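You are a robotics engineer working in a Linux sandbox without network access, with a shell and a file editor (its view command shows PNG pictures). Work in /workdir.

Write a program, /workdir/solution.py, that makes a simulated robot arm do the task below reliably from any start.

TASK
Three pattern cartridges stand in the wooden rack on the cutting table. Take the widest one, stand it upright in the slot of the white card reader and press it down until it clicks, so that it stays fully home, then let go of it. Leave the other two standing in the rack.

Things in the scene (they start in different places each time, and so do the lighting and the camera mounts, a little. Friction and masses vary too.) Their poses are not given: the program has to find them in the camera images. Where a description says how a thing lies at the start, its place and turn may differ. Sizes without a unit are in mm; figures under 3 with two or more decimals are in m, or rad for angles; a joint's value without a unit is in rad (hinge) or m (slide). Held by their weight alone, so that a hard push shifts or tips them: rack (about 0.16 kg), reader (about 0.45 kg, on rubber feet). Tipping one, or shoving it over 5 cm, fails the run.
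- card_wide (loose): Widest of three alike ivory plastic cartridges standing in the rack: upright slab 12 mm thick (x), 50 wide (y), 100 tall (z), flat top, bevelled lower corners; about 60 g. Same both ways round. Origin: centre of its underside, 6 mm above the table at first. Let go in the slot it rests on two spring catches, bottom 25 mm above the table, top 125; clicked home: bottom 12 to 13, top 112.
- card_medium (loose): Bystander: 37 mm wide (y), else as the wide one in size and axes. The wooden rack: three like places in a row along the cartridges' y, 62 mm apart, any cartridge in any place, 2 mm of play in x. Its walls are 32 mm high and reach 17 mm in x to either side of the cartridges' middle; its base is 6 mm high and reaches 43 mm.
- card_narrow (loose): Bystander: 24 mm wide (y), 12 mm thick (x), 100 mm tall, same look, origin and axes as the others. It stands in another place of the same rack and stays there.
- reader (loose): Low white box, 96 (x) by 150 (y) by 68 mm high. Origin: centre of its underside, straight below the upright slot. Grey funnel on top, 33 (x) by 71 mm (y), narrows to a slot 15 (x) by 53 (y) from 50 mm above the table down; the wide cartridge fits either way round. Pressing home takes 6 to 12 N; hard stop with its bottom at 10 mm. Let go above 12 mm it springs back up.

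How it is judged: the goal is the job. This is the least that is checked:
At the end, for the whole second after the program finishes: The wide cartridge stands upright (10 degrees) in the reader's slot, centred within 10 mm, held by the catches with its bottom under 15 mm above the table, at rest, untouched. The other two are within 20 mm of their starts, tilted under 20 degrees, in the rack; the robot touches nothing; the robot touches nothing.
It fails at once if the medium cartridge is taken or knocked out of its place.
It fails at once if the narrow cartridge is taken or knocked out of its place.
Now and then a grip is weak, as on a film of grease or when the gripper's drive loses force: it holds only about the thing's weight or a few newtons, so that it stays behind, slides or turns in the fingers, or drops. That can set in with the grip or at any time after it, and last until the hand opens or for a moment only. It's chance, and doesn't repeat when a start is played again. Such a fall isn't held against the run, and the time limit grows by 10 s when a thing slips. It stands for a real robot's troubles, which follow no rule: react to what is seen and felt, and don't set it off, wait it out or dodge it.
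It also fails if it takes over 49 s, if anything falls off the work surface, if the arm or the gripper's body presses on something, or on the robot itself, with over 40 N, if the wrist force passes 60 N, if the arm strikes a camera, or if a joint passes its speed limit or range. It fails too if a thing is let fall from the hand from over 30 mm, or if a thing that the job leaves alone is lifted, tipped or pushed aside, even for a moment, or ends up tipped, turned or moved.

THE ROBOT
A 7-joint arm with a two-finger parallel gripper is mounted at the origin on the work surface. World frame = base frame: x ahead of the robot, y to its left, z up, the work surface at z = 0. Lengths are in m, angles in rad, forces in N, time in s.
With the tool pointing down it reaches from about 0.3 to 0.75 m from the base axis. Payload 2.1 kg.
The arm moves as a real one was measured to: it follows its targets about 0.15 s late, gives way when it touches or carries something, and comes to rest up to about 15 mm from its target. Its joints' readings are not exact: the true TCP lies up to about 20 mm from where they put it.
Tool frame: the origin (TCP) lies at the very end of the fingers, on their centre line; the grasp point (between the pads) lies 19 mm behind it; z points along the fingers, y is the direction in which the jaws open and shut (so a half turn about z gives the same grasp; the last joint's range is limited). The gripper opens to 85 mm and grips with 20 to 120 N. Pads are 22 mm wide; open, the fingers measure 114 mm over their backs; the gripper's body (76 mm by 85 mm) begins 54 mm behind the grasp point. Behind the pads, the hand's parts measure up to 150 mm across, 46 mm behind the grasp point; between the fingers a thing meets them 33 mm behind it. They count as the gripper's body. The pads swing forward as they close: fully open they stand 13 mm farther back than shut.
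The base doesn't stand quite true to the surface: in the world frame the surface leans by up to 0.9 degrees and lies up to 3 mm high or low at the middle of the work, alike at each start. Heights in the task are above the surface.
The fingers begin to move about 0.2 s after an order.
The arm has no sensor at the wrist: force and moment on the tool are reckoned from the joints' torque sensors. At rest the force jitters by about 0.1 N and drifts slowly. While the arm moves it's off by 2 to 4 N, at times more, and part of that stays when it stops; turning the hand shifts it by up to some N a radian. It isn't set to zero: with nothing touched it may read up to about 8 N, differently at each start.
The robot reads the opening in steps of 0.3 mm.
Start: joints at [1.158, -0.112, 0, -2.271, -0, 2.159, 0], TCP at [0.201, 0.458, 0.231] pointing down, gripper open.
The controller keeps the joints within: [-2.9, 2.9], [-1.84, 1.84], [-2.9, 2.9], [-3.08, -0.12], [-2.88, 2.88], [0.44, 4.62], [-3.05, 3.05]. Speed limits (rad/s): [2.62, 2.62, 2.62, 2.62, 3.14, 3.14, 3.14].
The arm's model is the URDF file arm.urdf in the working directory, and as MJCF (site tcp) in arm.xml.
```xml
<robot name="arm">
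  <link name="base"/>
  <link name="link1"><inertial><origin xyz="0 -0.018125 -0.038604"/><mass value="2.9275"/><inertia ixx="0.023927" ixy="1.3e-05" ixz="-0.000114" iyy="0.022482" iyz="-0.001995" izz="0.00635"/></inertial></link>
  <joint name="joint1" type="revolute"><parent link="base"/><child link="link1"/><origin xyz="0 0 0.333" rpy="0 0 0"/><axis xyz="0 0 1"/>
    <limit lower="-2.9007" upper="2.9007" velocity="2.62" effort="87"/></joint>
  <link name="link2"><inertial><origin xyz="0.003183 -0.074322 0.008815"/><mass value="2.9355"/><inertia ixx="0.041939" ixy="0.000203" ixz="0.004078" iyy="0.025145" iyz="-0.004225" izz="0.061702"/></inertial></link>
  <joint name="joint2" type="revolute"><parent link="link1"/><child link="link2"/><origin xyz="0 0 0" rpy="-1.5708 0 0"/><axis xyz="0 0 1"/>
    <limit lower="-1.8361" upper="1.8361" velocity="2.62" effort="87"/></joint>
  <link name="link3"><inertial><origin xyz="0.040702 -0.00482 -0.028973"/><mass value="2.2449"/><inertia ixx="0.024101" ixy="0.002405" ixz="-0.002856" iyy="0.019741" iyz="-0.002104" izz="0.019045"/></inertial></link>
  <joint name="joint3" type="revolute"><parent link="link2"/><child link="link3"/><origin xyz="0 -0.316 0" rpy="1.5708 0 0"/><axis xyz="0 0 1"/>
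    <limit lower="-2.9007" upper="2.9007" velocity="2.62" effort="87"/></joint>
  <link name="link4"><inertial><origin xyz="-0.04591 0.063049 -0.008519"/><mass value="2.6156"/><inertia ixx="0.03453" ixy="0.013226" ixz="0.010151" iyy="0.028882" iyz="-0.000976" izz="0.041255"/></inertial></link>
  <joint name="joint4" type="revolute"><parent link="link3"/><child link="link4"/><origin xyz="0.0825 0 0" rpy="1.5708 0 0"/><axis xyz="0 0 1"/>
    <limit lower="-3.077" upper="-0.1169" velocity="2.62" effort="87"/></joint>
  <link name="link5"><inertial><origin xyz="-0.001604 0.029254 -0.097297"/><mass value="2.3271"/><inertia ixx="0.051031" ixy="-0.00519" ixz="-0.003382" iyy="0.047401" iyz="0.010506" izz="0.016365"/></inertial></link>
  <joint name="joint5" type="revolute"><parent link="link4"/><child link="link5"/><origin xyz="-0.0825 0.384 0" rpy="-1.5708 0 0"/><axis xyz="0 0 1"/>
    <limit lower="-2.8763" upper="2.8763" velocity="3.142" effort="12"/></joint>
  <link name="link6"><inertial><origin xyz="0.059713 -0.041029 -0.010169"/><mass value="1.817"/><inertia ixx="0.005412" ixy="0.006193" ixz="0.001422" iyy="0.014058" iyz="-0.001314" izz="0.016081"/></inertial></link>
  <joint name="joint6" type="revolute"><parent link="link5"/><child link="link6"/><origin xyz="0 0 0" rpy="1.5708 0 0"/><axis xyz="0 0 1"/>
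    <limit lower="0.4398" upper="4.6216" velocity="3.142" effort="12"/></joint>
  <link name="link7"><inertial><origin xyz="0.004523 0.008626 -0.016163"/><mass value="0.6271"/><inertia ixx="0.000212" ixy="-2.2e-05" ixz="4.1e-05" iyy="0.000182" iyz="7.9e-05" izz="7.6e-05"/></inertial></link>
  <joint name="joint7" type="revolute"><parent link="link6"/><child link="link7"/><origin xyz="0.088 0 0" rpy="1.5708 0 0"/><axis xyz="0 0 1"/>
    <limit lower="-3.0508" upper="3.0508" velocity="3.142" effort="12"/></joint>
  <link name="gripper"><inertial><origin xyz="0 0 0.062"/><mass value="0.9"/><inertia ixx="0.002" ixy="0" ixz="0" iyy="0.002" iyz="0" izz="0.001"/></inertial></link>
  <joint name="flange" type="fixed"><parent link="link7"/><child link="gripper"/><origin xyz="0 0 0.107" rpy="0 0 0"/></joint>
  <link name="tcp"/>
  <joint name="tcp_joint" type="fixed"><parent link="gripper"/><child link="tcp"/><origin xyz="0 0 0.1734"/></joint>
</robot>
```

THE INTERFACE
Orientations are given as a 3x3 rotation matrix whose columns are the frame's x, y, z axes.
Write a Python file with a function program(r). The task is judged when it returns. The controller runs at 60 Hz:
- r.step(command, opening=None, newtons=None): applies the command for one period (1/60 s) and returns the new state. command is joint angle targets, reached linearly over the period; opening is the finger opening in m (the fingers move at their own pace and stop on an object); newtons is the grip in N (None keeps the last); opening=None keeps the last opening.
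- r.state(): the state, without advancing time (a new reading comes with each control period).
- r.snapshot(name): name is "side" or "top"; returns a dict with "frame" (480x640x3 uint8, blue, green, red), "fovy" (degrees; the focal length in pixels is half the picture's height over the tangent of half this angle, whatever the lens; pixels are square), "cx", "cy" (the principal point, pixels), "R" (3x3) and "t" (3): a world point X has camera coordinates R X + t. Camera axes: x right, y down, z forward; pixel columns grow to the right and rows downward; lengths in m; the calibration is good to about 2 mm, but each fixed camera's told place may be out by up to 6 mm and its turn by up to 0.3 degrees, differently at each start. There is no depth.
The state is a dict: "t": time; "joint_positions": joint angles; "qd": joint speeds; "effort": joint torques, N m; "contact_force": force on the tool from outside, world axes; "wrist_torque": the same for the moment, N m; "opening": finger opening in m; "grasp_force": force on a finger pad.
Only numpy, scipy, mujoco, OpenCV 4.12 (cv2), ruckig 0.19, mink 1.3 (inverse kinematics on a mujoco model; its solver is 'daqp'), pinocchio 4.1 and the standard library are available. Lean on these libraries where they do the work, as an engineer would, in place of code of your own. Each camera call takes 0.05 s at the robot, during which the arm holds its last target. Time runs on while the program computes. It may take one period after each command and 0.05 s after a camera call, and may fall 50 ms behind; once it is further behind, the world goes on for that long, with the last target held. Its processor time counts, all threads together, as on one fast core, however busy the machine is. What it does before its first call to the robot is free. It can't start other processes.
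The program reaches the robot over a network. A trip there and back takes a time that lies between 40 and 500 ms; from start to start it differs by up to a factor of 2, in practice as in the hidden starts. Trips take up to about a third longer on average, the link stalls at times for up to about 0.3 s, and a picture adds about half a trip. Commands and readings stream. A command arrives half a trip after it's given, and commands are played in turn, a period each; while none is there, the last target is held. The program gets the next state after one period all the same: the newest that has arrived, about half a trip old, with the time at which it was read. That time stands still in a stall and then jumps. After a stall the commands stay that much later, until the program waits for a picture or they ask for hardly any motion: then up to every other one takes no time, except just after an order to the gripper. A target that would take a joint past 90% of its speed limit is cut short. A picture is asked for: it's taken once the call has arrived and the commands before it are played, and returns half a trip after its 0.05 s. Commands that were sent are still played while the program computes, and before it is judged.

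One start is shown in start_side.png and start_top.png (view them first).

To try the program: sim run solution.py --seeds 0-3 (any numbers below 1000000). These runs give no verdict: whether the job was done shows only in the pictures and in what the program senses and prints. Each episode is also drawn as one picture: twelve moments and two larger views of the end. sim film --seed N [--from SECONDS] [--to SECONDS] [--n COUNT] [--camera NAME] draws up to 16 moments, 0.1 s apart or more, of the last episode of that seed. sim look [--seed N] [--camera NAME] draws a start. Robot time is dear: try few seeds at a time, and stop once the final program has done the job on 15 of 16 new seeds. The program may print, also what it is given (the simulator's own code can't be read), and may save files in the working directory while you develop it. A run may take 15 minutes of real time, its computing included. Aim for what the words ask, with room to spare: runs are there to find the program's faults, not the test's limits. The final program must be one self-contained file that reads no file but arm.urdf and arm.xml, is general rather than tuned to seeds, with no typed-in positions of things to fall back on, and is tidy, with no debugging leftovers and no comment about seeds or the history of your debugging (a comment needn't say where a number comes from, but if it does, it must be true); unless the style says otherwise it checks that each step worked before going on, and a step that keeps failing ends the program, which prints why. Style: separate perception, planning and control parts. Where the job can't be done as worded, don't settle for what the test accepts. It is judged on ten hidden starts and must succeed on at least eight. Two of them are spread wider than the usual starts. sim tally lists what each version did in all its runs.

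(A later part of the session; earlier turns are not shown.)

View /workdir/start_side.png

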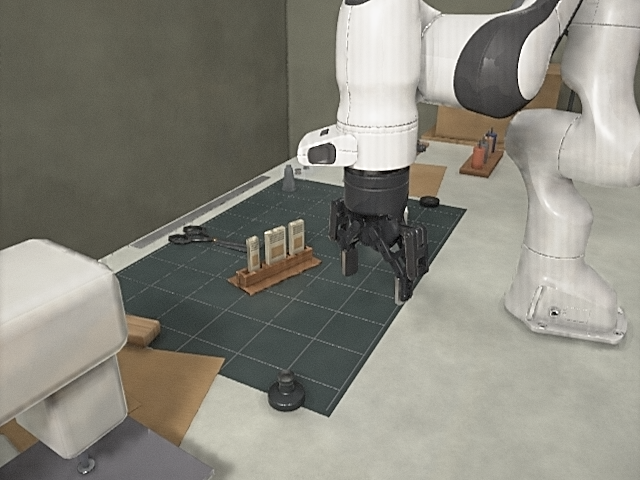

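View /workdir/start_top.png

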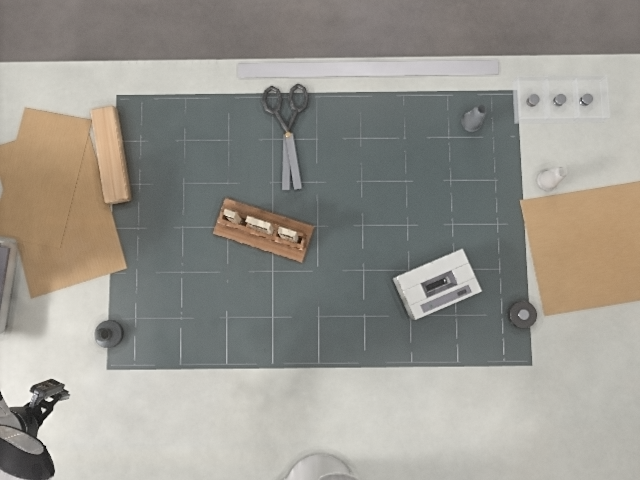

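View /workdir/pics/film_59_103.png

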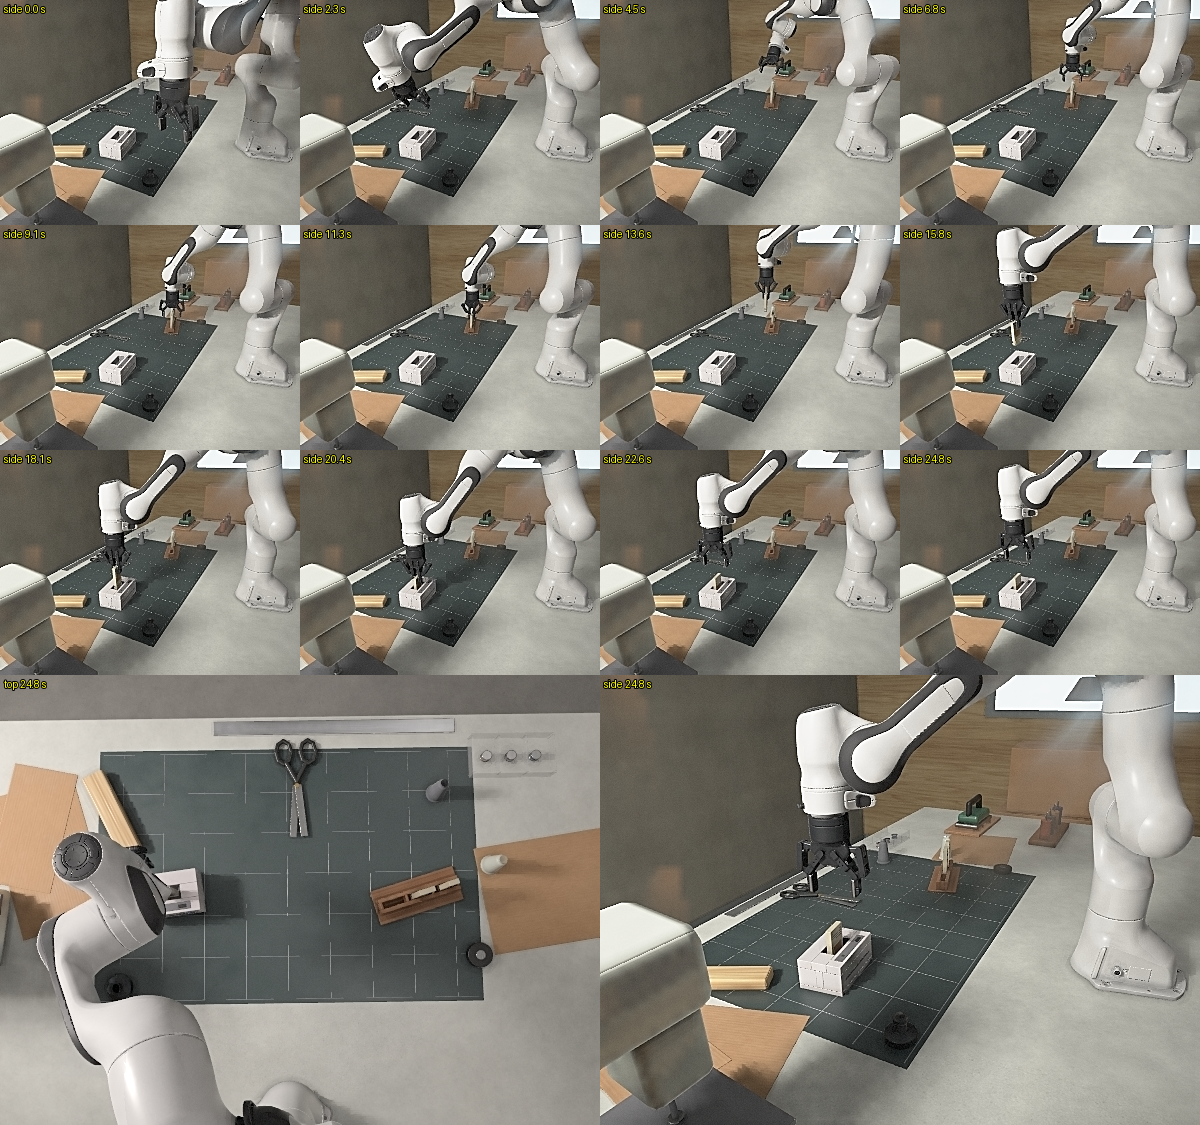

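```bash
cd /workdir; sim run solution.py --seeds 108-113 | grep -v "printed\|drawn"
```

```text
seed 108: ran (29.27 s, 0.53 s of it while the program computed)
  peaks (forces smoothed over 0.04 s; joint_speed as a share of its limit): {'wrist_N': 11.65, 'joint_speed': 0.7}
    The cartridge was held too weakly to lift; looking for it.
    The wide cartridge is home in the reader.
seed 109: ran (24.67 s, 0.52 s of it while the program computed)
  peaks (forces smoothed over 0.04 s; joint_speed as a share of its limit): {'wrist_N': 21.28, 'joint_speed': 0.63}
    The wide cartridge is home in the reader.
seed 110: ran (28.41 s, 0.48 s of it while the program computed)
  peaks (forces smoothed over 0.04 s; joint_speed as a share of its limit): {'wrist_N': 17.82, 'joint_speed': 0.67}
    The wide cartridge is home in the reader.
seed 111: ran (22.94 s, 0.52 s of it while the program computed)
  peaks (forces smoothed over 0.04 s; joint_speed as a share of its limit): {'wrist_N': 18.39, 'joint_speed': 0.73}
    The wide cartridge is home in the reader.
seed 112: ran (23.21 s, 0.45 s of it while the program computed)
  peaks (forces smoothed over 0.04 s; joint_speed as a share of its limit): {'wrist_N': 18.14, 'joint_speed': 0.68}
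    The wide cartridge is home in the reader.
seed 113: ran (21.82 s, 0.43 s of it while the program computed)
  peaks (forces smoothed over 0.04 s; joint_speed as a share of its limit): {'wrist_N': 11.4, 'joint_speed': 0.74}
    The wide cartridge is home in the reader.
6 run
```

```bash
cd /workdir; sim run solution.py --seeds 114-119 | grep -v "printed\|drawn"; python - <<'E'
import cv2,glob,numpy as np
for name,seeds in (('m.png',range(104,112)),('m1.png',range(112,120))):
    T=[]
    for s in seeds:
        f=sorted(glob.glob(f'pics/film_*_{s}.png'))
        if not f: print('none',s);T.append(np.zeros((450,1000,3),'uint8'));continue
        im=cv2.imread(f[-1])[675:]
        a=cv2.resize(im[130:330,80:520],(500,450*500//990*1),interpolation=2);b=cv2.resize(im[130:360,720:1030],None,fx=1.9565,fy=1.9565,interpolation=2)[:450,:600]
        t=np.zeros((450,1000,3),'uint8');t[:,400:]=b;t[:182,:400]=im[140:322,100:500];cv2.putText(t,str(s),(10,300),0,1.5,(0,255,255),2);T.append(t)
    cv2.imwrite(name,np.vstack([np.hstack(T[i:i+2]) for i in range(0,8,2)]))
E
```

```text
seed 114: ran (22.71 s, 0.47 s of it while the program computed)
  peaks (forces smoothed over 0.04 s; joint_speed as a share of its limit): {'wrist_N': 23.37, 'joint_speed': 0.6}
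    The wide cartridge is home in the reader.
seed 115: ran (22.83 s, 0.51 s of it while the program computed)
  peaks (forces smoothed over 0.04 s; joint_speed as a share of its limit): {'wrist_N': 18.17, 'joint_speed': 0.63}
    The wide cartridge is home in the reader.
seed 116: ran (22.73 s, 0.54 s of it while the program computed)
  peaks (forces smoothed over 0.04 s; joint_speed as a share of its limit): {'wrist_N': 11.47, 'joint_speed': 0.66}
    The wide cartridge is home in the reader.
seed 117: ran (24.18 s, 0.5 s of it while the program computed)
  peaks (forces smoothed over 0.04 s; joint_speed as a share of its limit): {'wrist_N': 18.9, 'joint_speed': 0.67}
    The wide cartridge is home in the reader.
seed 118: ran (23.46 s, 0.5 s of it while the program computed)
  peaks (forces smoothed over 0.04 s; joint_speed as a share of its limit): {'wrist_N': 18.4, 'joint_speed': 0.68}
    The wide cartridge is home in the reader.
seed 119: ran (30.47 s, 0.47 s of it while the program computed)
  peaks (forces smoothed over 0.04 s; joint_speed as a share of its limit): {'wrist_N': 20.78, 'joint_speed': 0.68}
    The cartridge was held too weakly to lift; looking for it.
    The wide cartridge is home in the reader.
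6 run
```

View /workdir/m.png

View /workdir/m1.png

```bash
cd /workdir; sim tally; md5sum solution.py; grep -n -i "dbg\|seed\|open(" solution.py; wc -l solution.py
```

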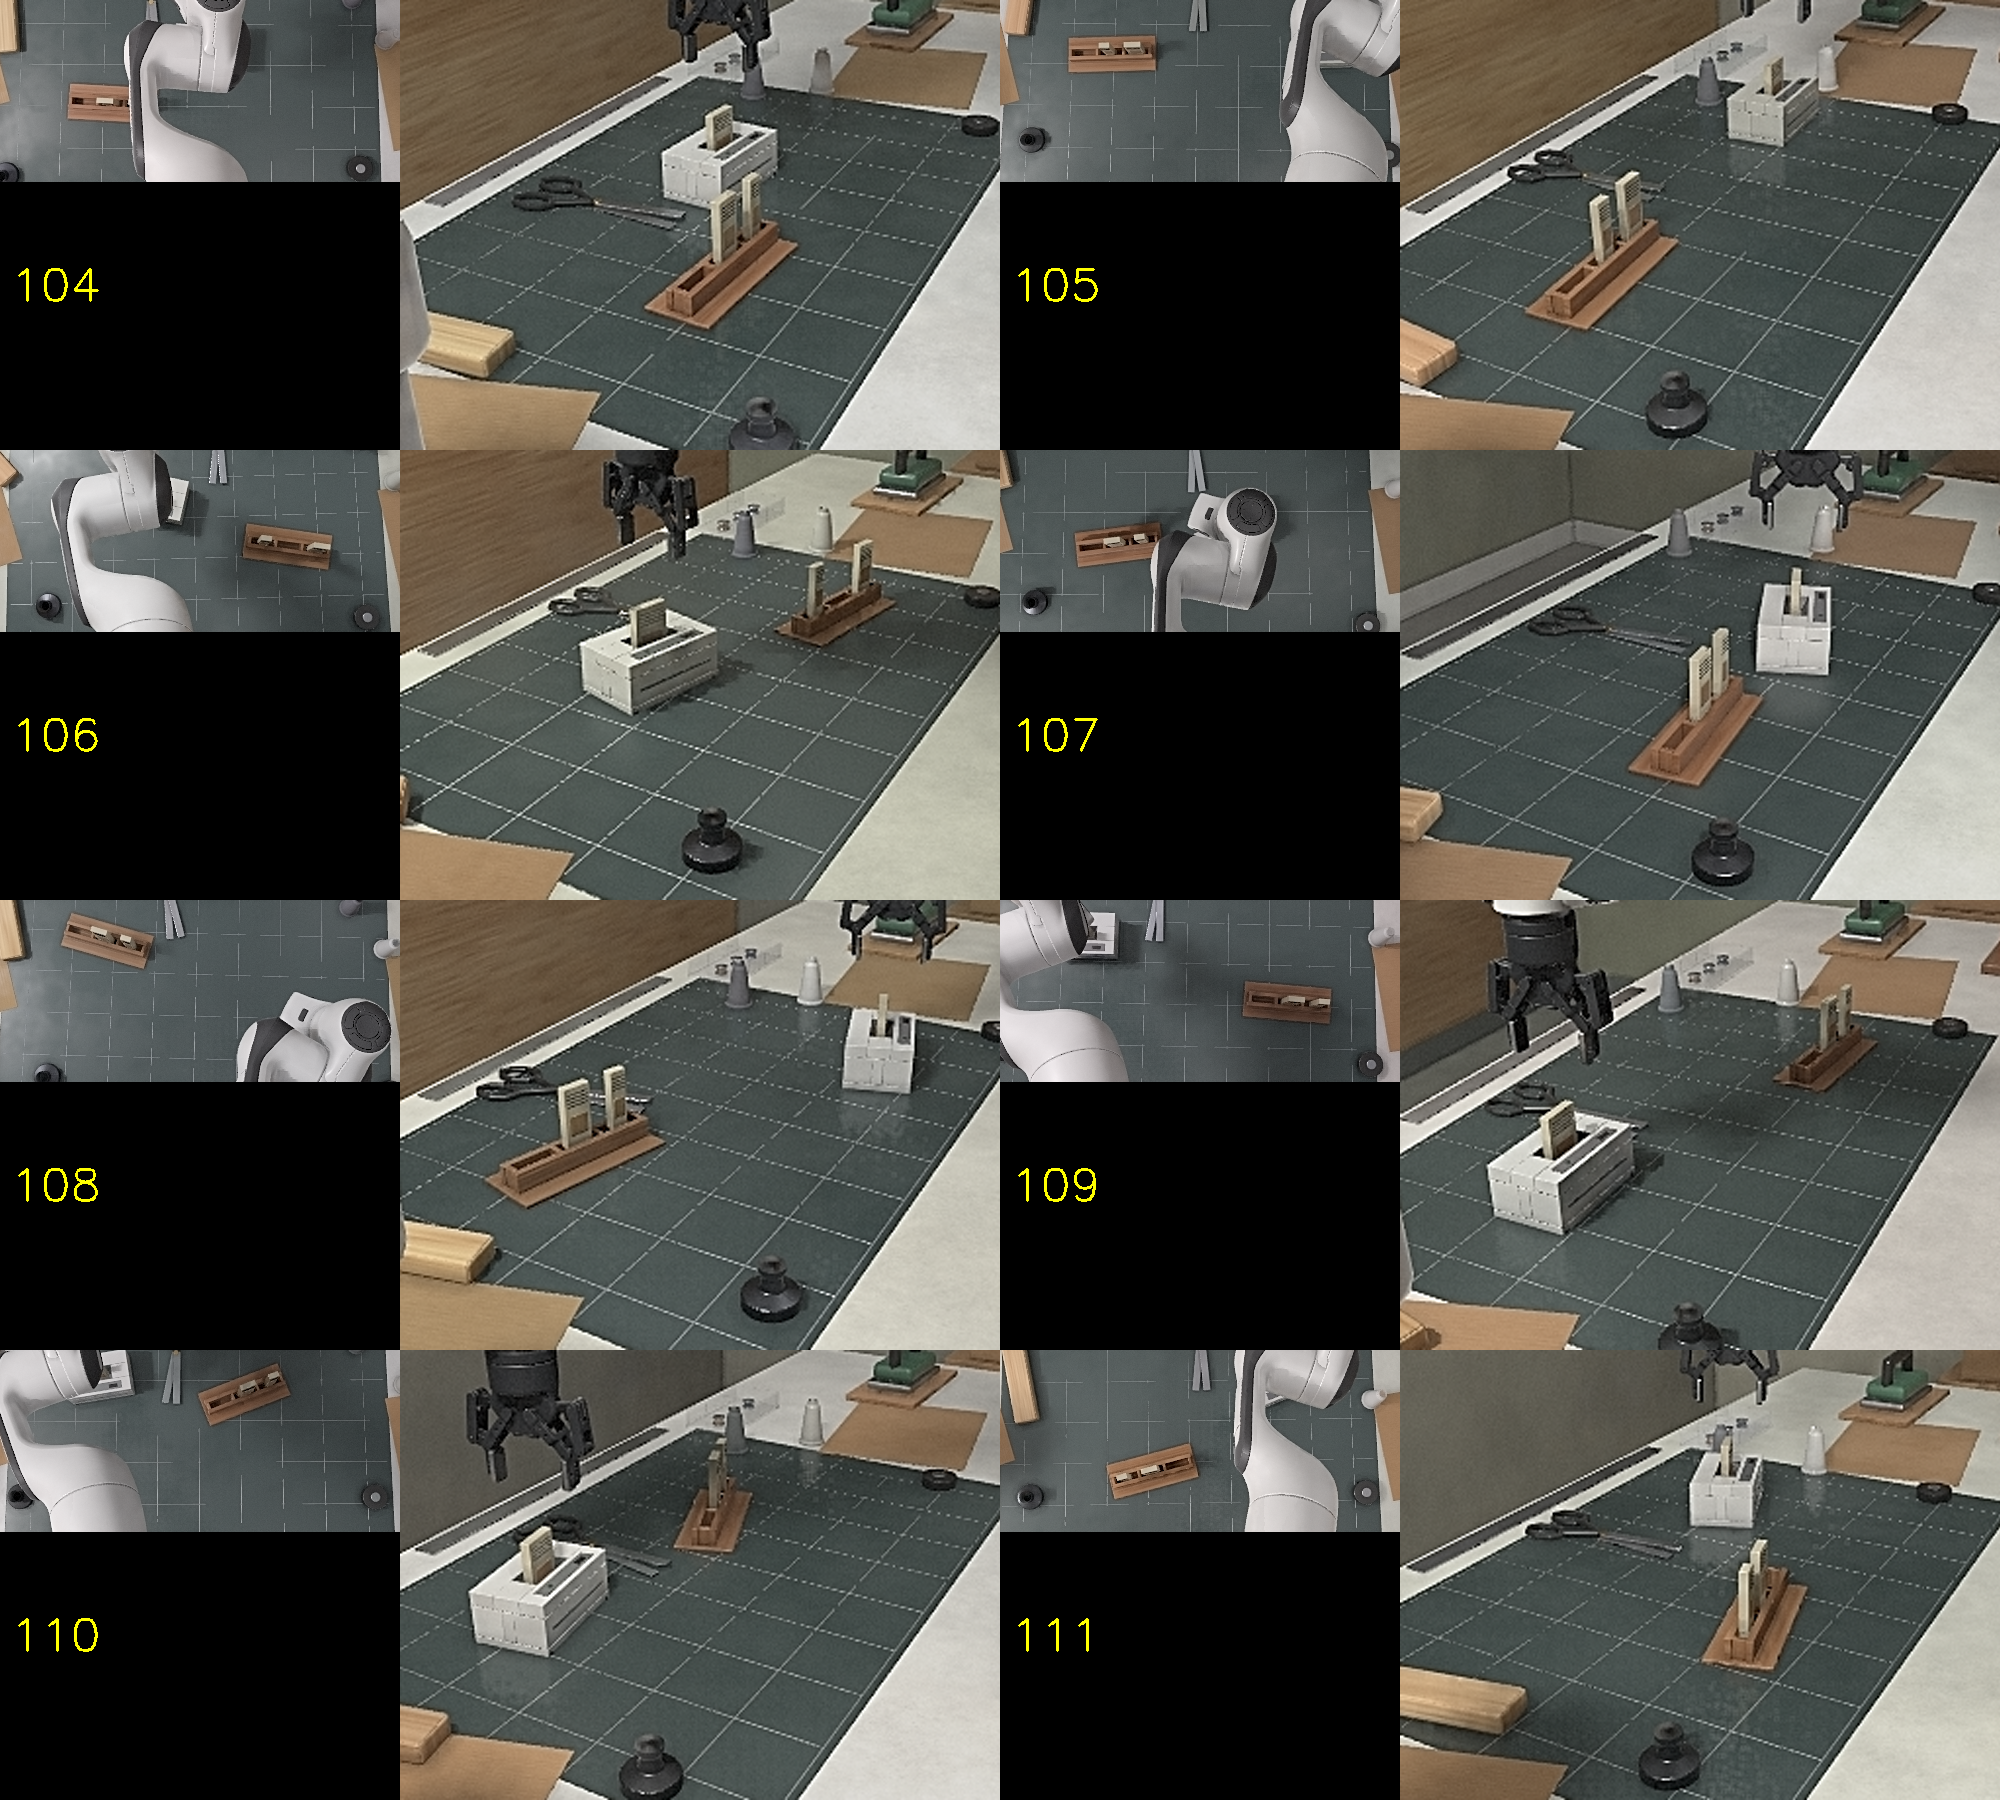

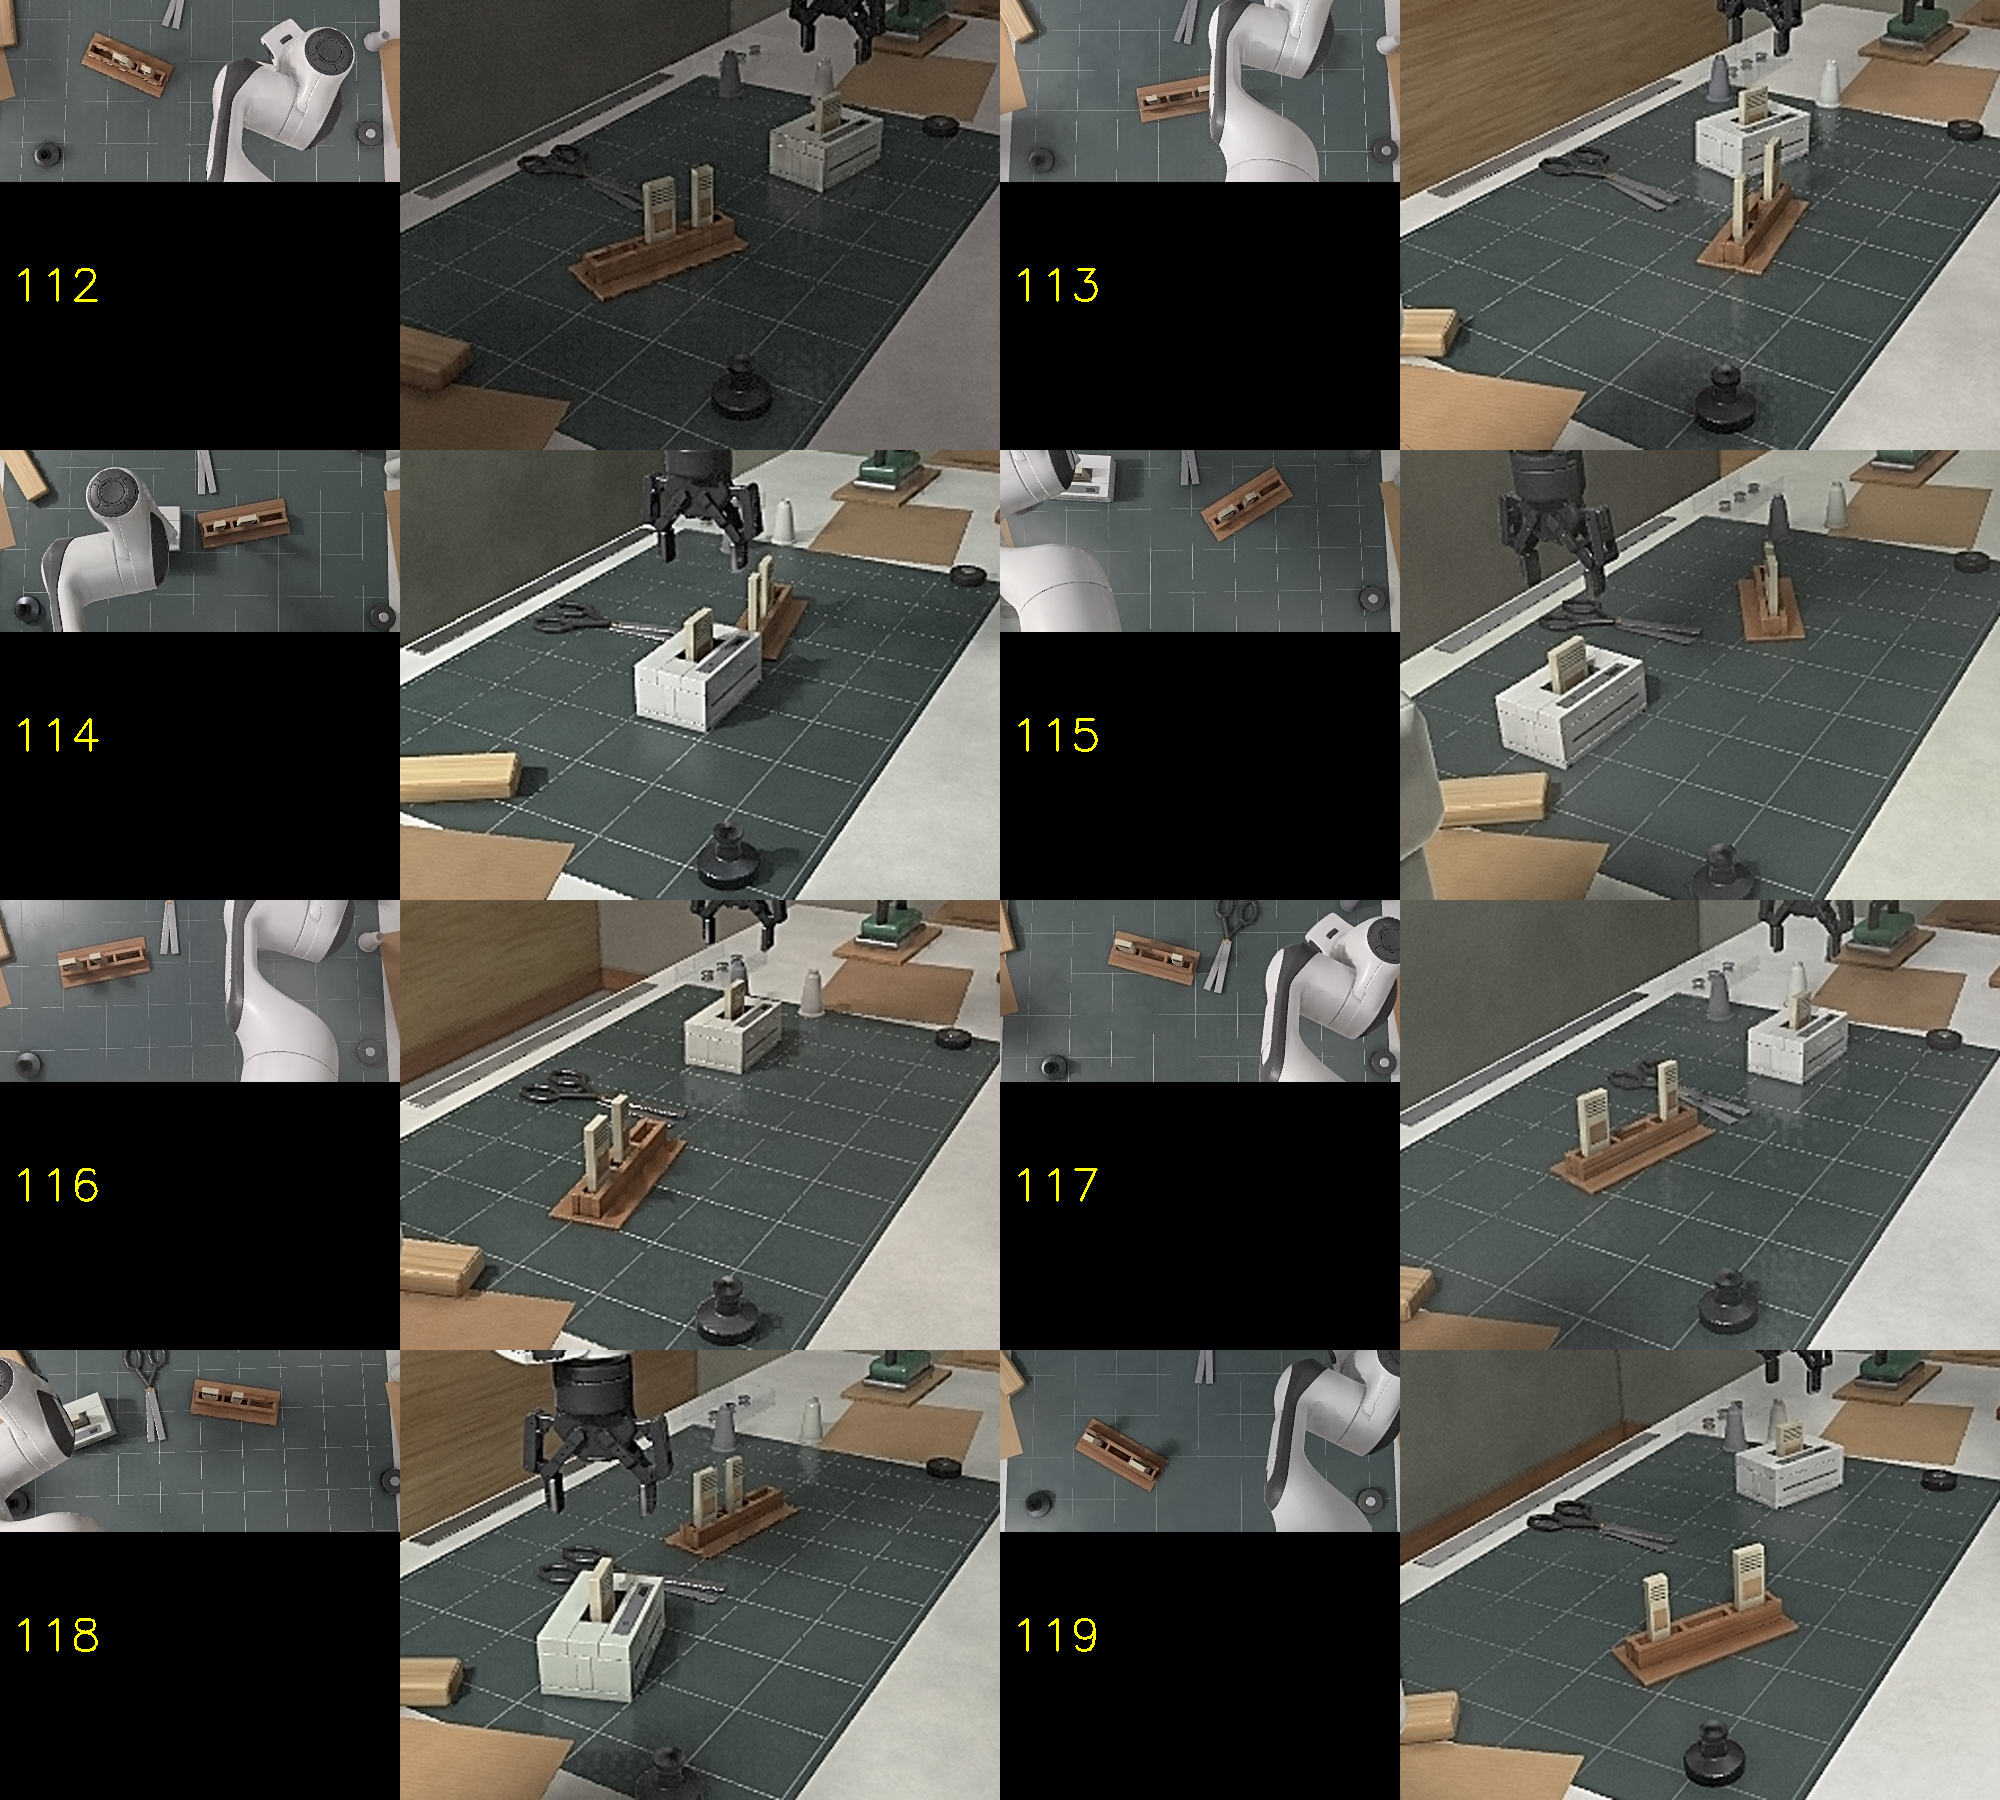

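```text
versions 1-9: 30 runs
version 10, dev.py: 4 runs, on seeds 20-23; peak wrist force 18 N, highest fall 0 mm, largest shift of a thing to be left alone 0 mm
version 11, dev.py: 4 runs, on seeds 24-27; peak wrist force 19 N, highest fall 0 mm, largest shift of a thing to be left alone 5 mm
version 12, dev.py: 3 runs, on seeds 28-30; peak wrist force 21 N, highest fall 0 mm, largest shift of a thing to be left alone 2 mm
version 13, devh.py: 1 runs, on seeds 31; peak wrist force 18 N, highest fall 0 mm, largest shift of a thing to be left alone 1 mm
version 14, devh.py: 1 runs, on seeds 32; peak wrist force 17 N, highest fall 0 mm, largest shift of a thing to be left alone 2 mm
version 15, devh.py: 1 runs, on seeds 33; peak wrist force 6 N, highest fall 17 mm, largest shift of a thing to be left alone 0 mm
version 16, devdrop.py: 2 runs, on seeds 8,34; peak wrist force 27 N, highest fall 172 mm, largest shift of a thing to be left alone 2 mm
version 17, devh.py: 2 runs, on seeds 33,35; peak wrist force 19 N, highest fall 21 mm, largest shift of a thing to be left alone 2 mm
version 18, devh.py: 1 runs, on seeds 36; peak wrist force 18 N, highest fall 1 mm, largest shift of a thing to be left alone 0 mm
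version 19, solution.py: 4 runs, on seeds 100-103; peak wrist force 21 N, highest fall 0 mm, largest shift of a thing to be left alone 1 mm
version 20, grab.py: 1 runs, on seeds 103; peak wrist force 0 N, highest fall 0 mm, largest shift of a thing to be left alone 0 mm
version 21, solution.py as it stands: 17 runs, on seeds 103-119; peak wrist force 23 N, highest fall 0 mm, largest shift of a thing to be left alone 2 mm
61ceffa6ea1550d5d06a417367cd2272  solution.py
1477 solution.py
```

```bash
cd /workdir; f=$(sim film --seed 110 --from 13 --to 28 --n 16 | grep -o '/workdir[^ ]*png'); cp $f m.png
```

View /workdir/m.png

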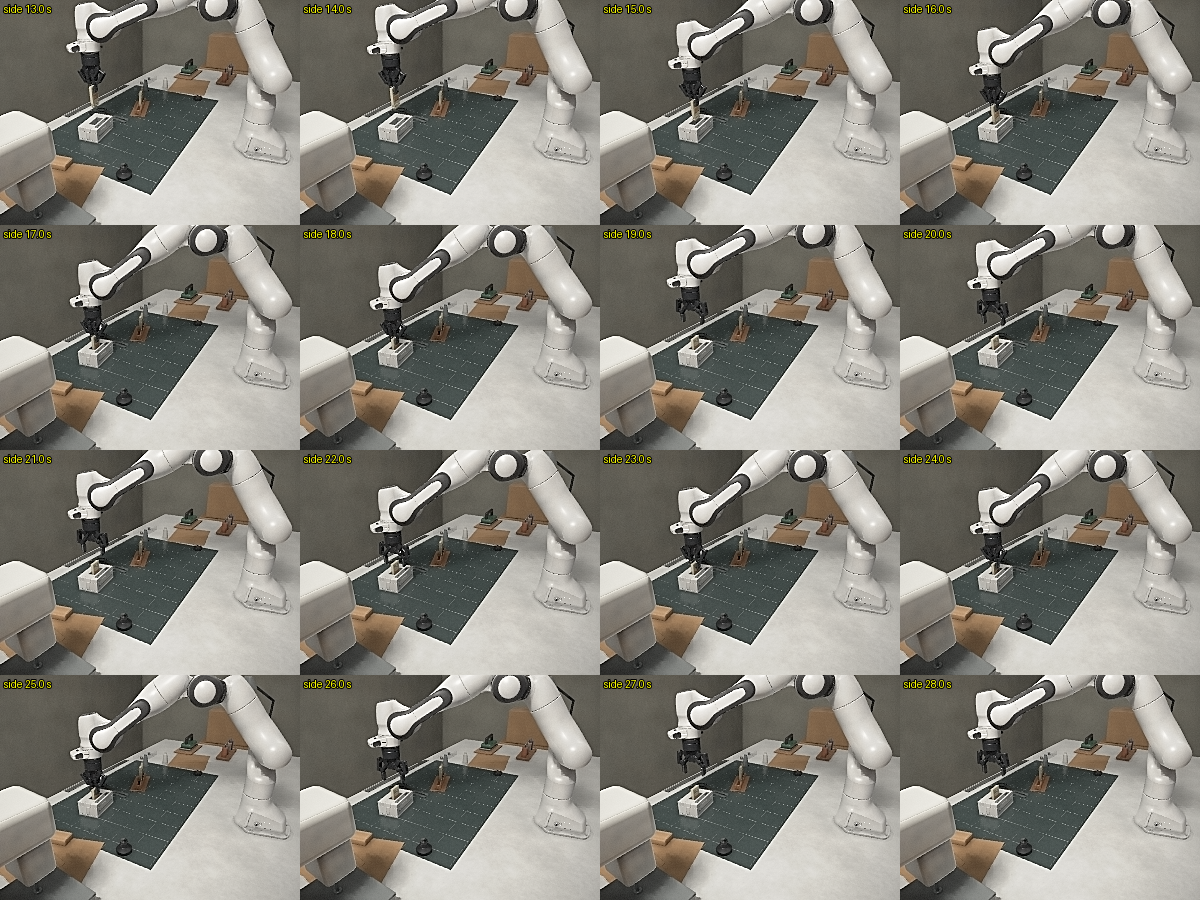

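```bash
cd /workdir; cat > t22.py <<'E'
from dev import *
import pickle,glob,os
K=Kinematics()
for f in sorted(glob.glob('data/run_*.pkl'),key=os.path.getmtime)[-16:]:
    L=pickle.load(open(f,'rb'))[0]
    idx=[i for i,l in enumerate(L) if l[3]>0]
    if not idx: print(f,'nopush');continue
    i0=idx[0];ip=max(idx,key=lambda i:L[i][3]);i0=max(i for i in range(ip) if L[i][3]==0)
    z=lambda i:K.forward(L[i][2]['joint_positions']).p[2]*1e3
    r=list(range(i0-110,ip+16,8));zp=z(ip)
    print(f[9:15],'push',round(L[ip][3],1),' '.join(f"{z(i)-zp:.0f}:{L[i][2]['contact_force'][2]:.0f}" for i in r))
E
python t22.py
```

```text
feaa2e push 12.8 75:1 73:1 68:1 59:1 52:2 45:1 39:1 32:1 25:2 18:1 13:4 13:3 13:5 11:8 6:6 1:7 2:8 1:8 1:8 0:12 0:12 0:14 0:17 -0:19 -0:21
b36ecf push 9.8 73:-2 72:0 66:1 58:1 51:-0 45:0 38:-0 32:1 26:1 18:1 13:4 13:2 12:4 11:8 5:7 1:5 1:5 1:6 0:9 0:12 0:13 -0:16
ef95cf push 14.2 70:3 62:3 55:2 48:3 42:3 35:3 28:3 21:2 16:2 14:4 14:4 14:5 12:8 10:8 5:8 4:6 4:6 4:8 3:7 0:7 0:13 0:15 0:18 -0:20 -0:22
508290 push 11.8 67:-0 60:-1 52:-1 46:-0 39:-1 32:-1 25:1 20:0 14:3 14:2 14:2 14:2 12:5 9:4 5:5 2:5 2:4 2:4 0:7 0:10 0:13 0:16 -0:18 -0:18
cc01f2 push 9.8 74:2 66:3 58:2 52:2 44:2 39:3 32:1 24:4 19:4 16:3 16:3 16:3 13:5 11:9 10:7 8:6 7:7 7:7 7:8 5:9 3:8 0:9 0:14 0:15
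f6d205 push 9.4 66:1 58:0 50:1 44:1 37:2 30:1 24:1 17:2 13:6 12:6 12:6 12:7 11:9 6:6 0:11 0:9 0:9 0:11 0:13 0:15 -0:18 -0:20
4968e1 push 8.4 71:2 63:0 56:1 49:1 43:0 36:1 29:2 22:1 17:1 15:2 15:2 15:3 13:7 10:8 7:5 5:4 5:4 5:6 4:6 1:5 0:9 0:10
600c1a push 12.6 68:5 60:4 53:4 46:4 40:4 33:5 26:5 20:5 15:7 14:7 14:7 14:8 12:11 9:6 3:10 2:9 2:9 2:9 2:9 1:9 0:13 0:15 0:18 0:21 -0:23
8bfd1c push 16.2 74:5 67:6 59:6 51:6 45:5 39:6 32:7 25:4 20:5 16:8 16:7 16:7 16:10 12:12 9:8 6:10 6:9 6:11 5:11 3:10 0:18 0:16 0:18 0:21 -0:23 -0:26
e26f24 push 13.4 19:3 15:2 15:2 15:1 15:1 15:1 15:1 15:1 15:2 15:2 15:2 15:2 14:4 11:7 9:2 6:4 6:5 6:6 3:7 0:6 0:10 0:13 0:16 -0:19 0:14
7f63fb push 13.4 70:4 61:3 54:3 48:5 41:3 35:4 28:3 21:4 15:4 14:4 14:4 14:5 12:9 8:11 5:8 4:6 4:6 4:7 1:8 0:11 0:13 0:16 0:18 -0:20 0:14
data/run_293c56.pkl nopush
9af455 push 18.0 73:-0 65:1 58:-1 51:0 44:-1 39:0 32:2 25:-1 20:0 17:-1 18:-1 17:0 14:1 12:4 11:6 11:4 11:4 10:5 10:5 7:6 4:5 2:4 0:8 0:8 0:10 0:11 -0:13 -0:14
293cda push 11.0 19:3 14:4 13:4 13:3 13:3 13:3 13:3 13:3 13:3 13:4 13:4 13:4 13:7 10:8 7:11 7:10 7:10 7:11 7:11 6:10 3:11 0:16 0:17
0a3927 push 15.2 17:0 14:1 13:-0 14:0 14:0 14:0 14:-0 14:-0 14:-0 14:0 14:0 14:1 13:3 10:4 7:4 6:4 6:4 5:5 4:6 2:7 0:11 0:11 0:13 0:16 -0:18 -0:16
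7a2cff push 8.2 14:1 13:1 13:-0 13:-0 13:-0 13:-0 13:-0 13:0 13:-0 13:-0 13:1 12:4 7:8 3:9 0:13 0:11 0:11 0:12 0:15 0:17 -0:20
```

```bash
cd /workdir; cat > t23.py <<'E'
from dev import *
import pickle,glob,os
K=Kinematics()
for k in ('4968e1','cc01f2','293cda','b36ecf'):
    L=pickle.load(open(f'data/run_{k}.pkl','rb'))[0]
    ip=max(range(len(L)),key=lambda i:L[i][3])
    z=lambda i:K.forward(L[i][2]['joint_positions']).p[2]*1e3
    print(k,' '.join(f"{z(i)-z(ip+8):.1f}:{L[i][2]['contact_force'][2]:.0f}" +('*' if i==ip else '') for i in range(ip-16,ip+16)))
# early spikes: greatest reading above idle while still >4 mm over the stop
for f in sorted(glob.glob('data/run_*.pkl'),key=os.path.getmtime):
    L=pickle.load(open(f,'rb'))[0];ip=max(range(len(L)),key=lambda i:L[i][3])
    if not L[ip][3]: continue
    z=np.array([K.forward(L[i][2]['joint_positions']).p[2]*1e3 for i in range(ip-170,ip+10)]);F=np.array([L[i][2]['contact_force'][2] for i in range(ip-170,ip+10)])
    z-=z.min();idle=np.median(F[z>16]) if (z>16).any() else F[0]
    print(f"{F[(z>2)&(z<14)].max()-idle:.0f}/{z[169]:.1f}",end=' ')
E
python t23.py
```

```text
4968e1 4.4:6 4.2:5 4.1:6 4.0:6 3.8:6 3.6:6 3.4:6 3.3:6 3.3:6 3.3:6 2.4:5 1.9:5 1.7:6 1.3:6 0.7:5 0.3:5 -0.1:22* -0.0:8 -0.0:10 0.0:10 -0.0:9 -0.0:10 0.0:9 0.0:10 0.0:9 -0.0:10 -0.0:10 -0.0:10 -0.0:10 -0.0:10 -0.0:10 -0.0:10
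cc01f2 5.2:9 5.0:9 4.4:9 4.3:8 4.0:8 3.8:8 3.5:8 2.9:8 2.8:8 2.4:7 2.0:7 1.4:8 1.0:8 0.8:8 0.3:8 0.1:9 -0.1:20* 0.0:13 0.0:13 0.0:13 0.0:14 0.0:14 0.0:13 0.0:14 0.0:14 -0.0:14 -0.0:14 -0.0:15 -0.1:15 -0.0:15 -0.0:15 -0.1:15
293cda 5.9:11 5.7:10 5.5:11 5.4:10 5.1:10 4.8:8 4.4:10 3.9:10 3.4:9 2.9:11 2.4:11 1.9:12 1.5:11 1.1:11 0.7:12 0.2:14 -0.0:20* -0.0:16 0.0:16 -0.0:18 0.0:16 -0.0:17 -0.0:17 -0.0:17 0.0:17 0.0:17 0.0:17 0.0:17 0.0:17 0.1:15 0.1:14 0.1:14
b36ecf 0.2:9 0.2:11 0.2:10 0.2:10 0.2:10 0.2:10 0.2:11 0.2:11 0.1:12 0.1:12 0.1:12 0.1:12 0.1:13 0.1:13 0.1:13 0.1:13 0.1:13* 0.1:13 0.1:13 0.1:13 0.1:13 0.1:13 0.1:13 0.1:13 0.0:16 -0.0:16 0.0:16 0.0:16 0.0:16 0.0:16 0.0:16 0.0:16
8/0.1 8/0.2 7/0.1 7/0.2 8/0.1 8/0.1 6/0.2 9/0.3 8/0.2 8/0.2 8/0.4 9/0.3 8/0.3 6/0.4 7/0.1 8/0.3 7/0.1 8/0.2 7/0.1 8/0.1 8/0.1 8/0.1 7/0.2 8/0.1 8/0.4 9/0.1 8/0.1 6/0.1 7/0.1 6/0.2 8/0.2 7/0.1 9/0.1
```

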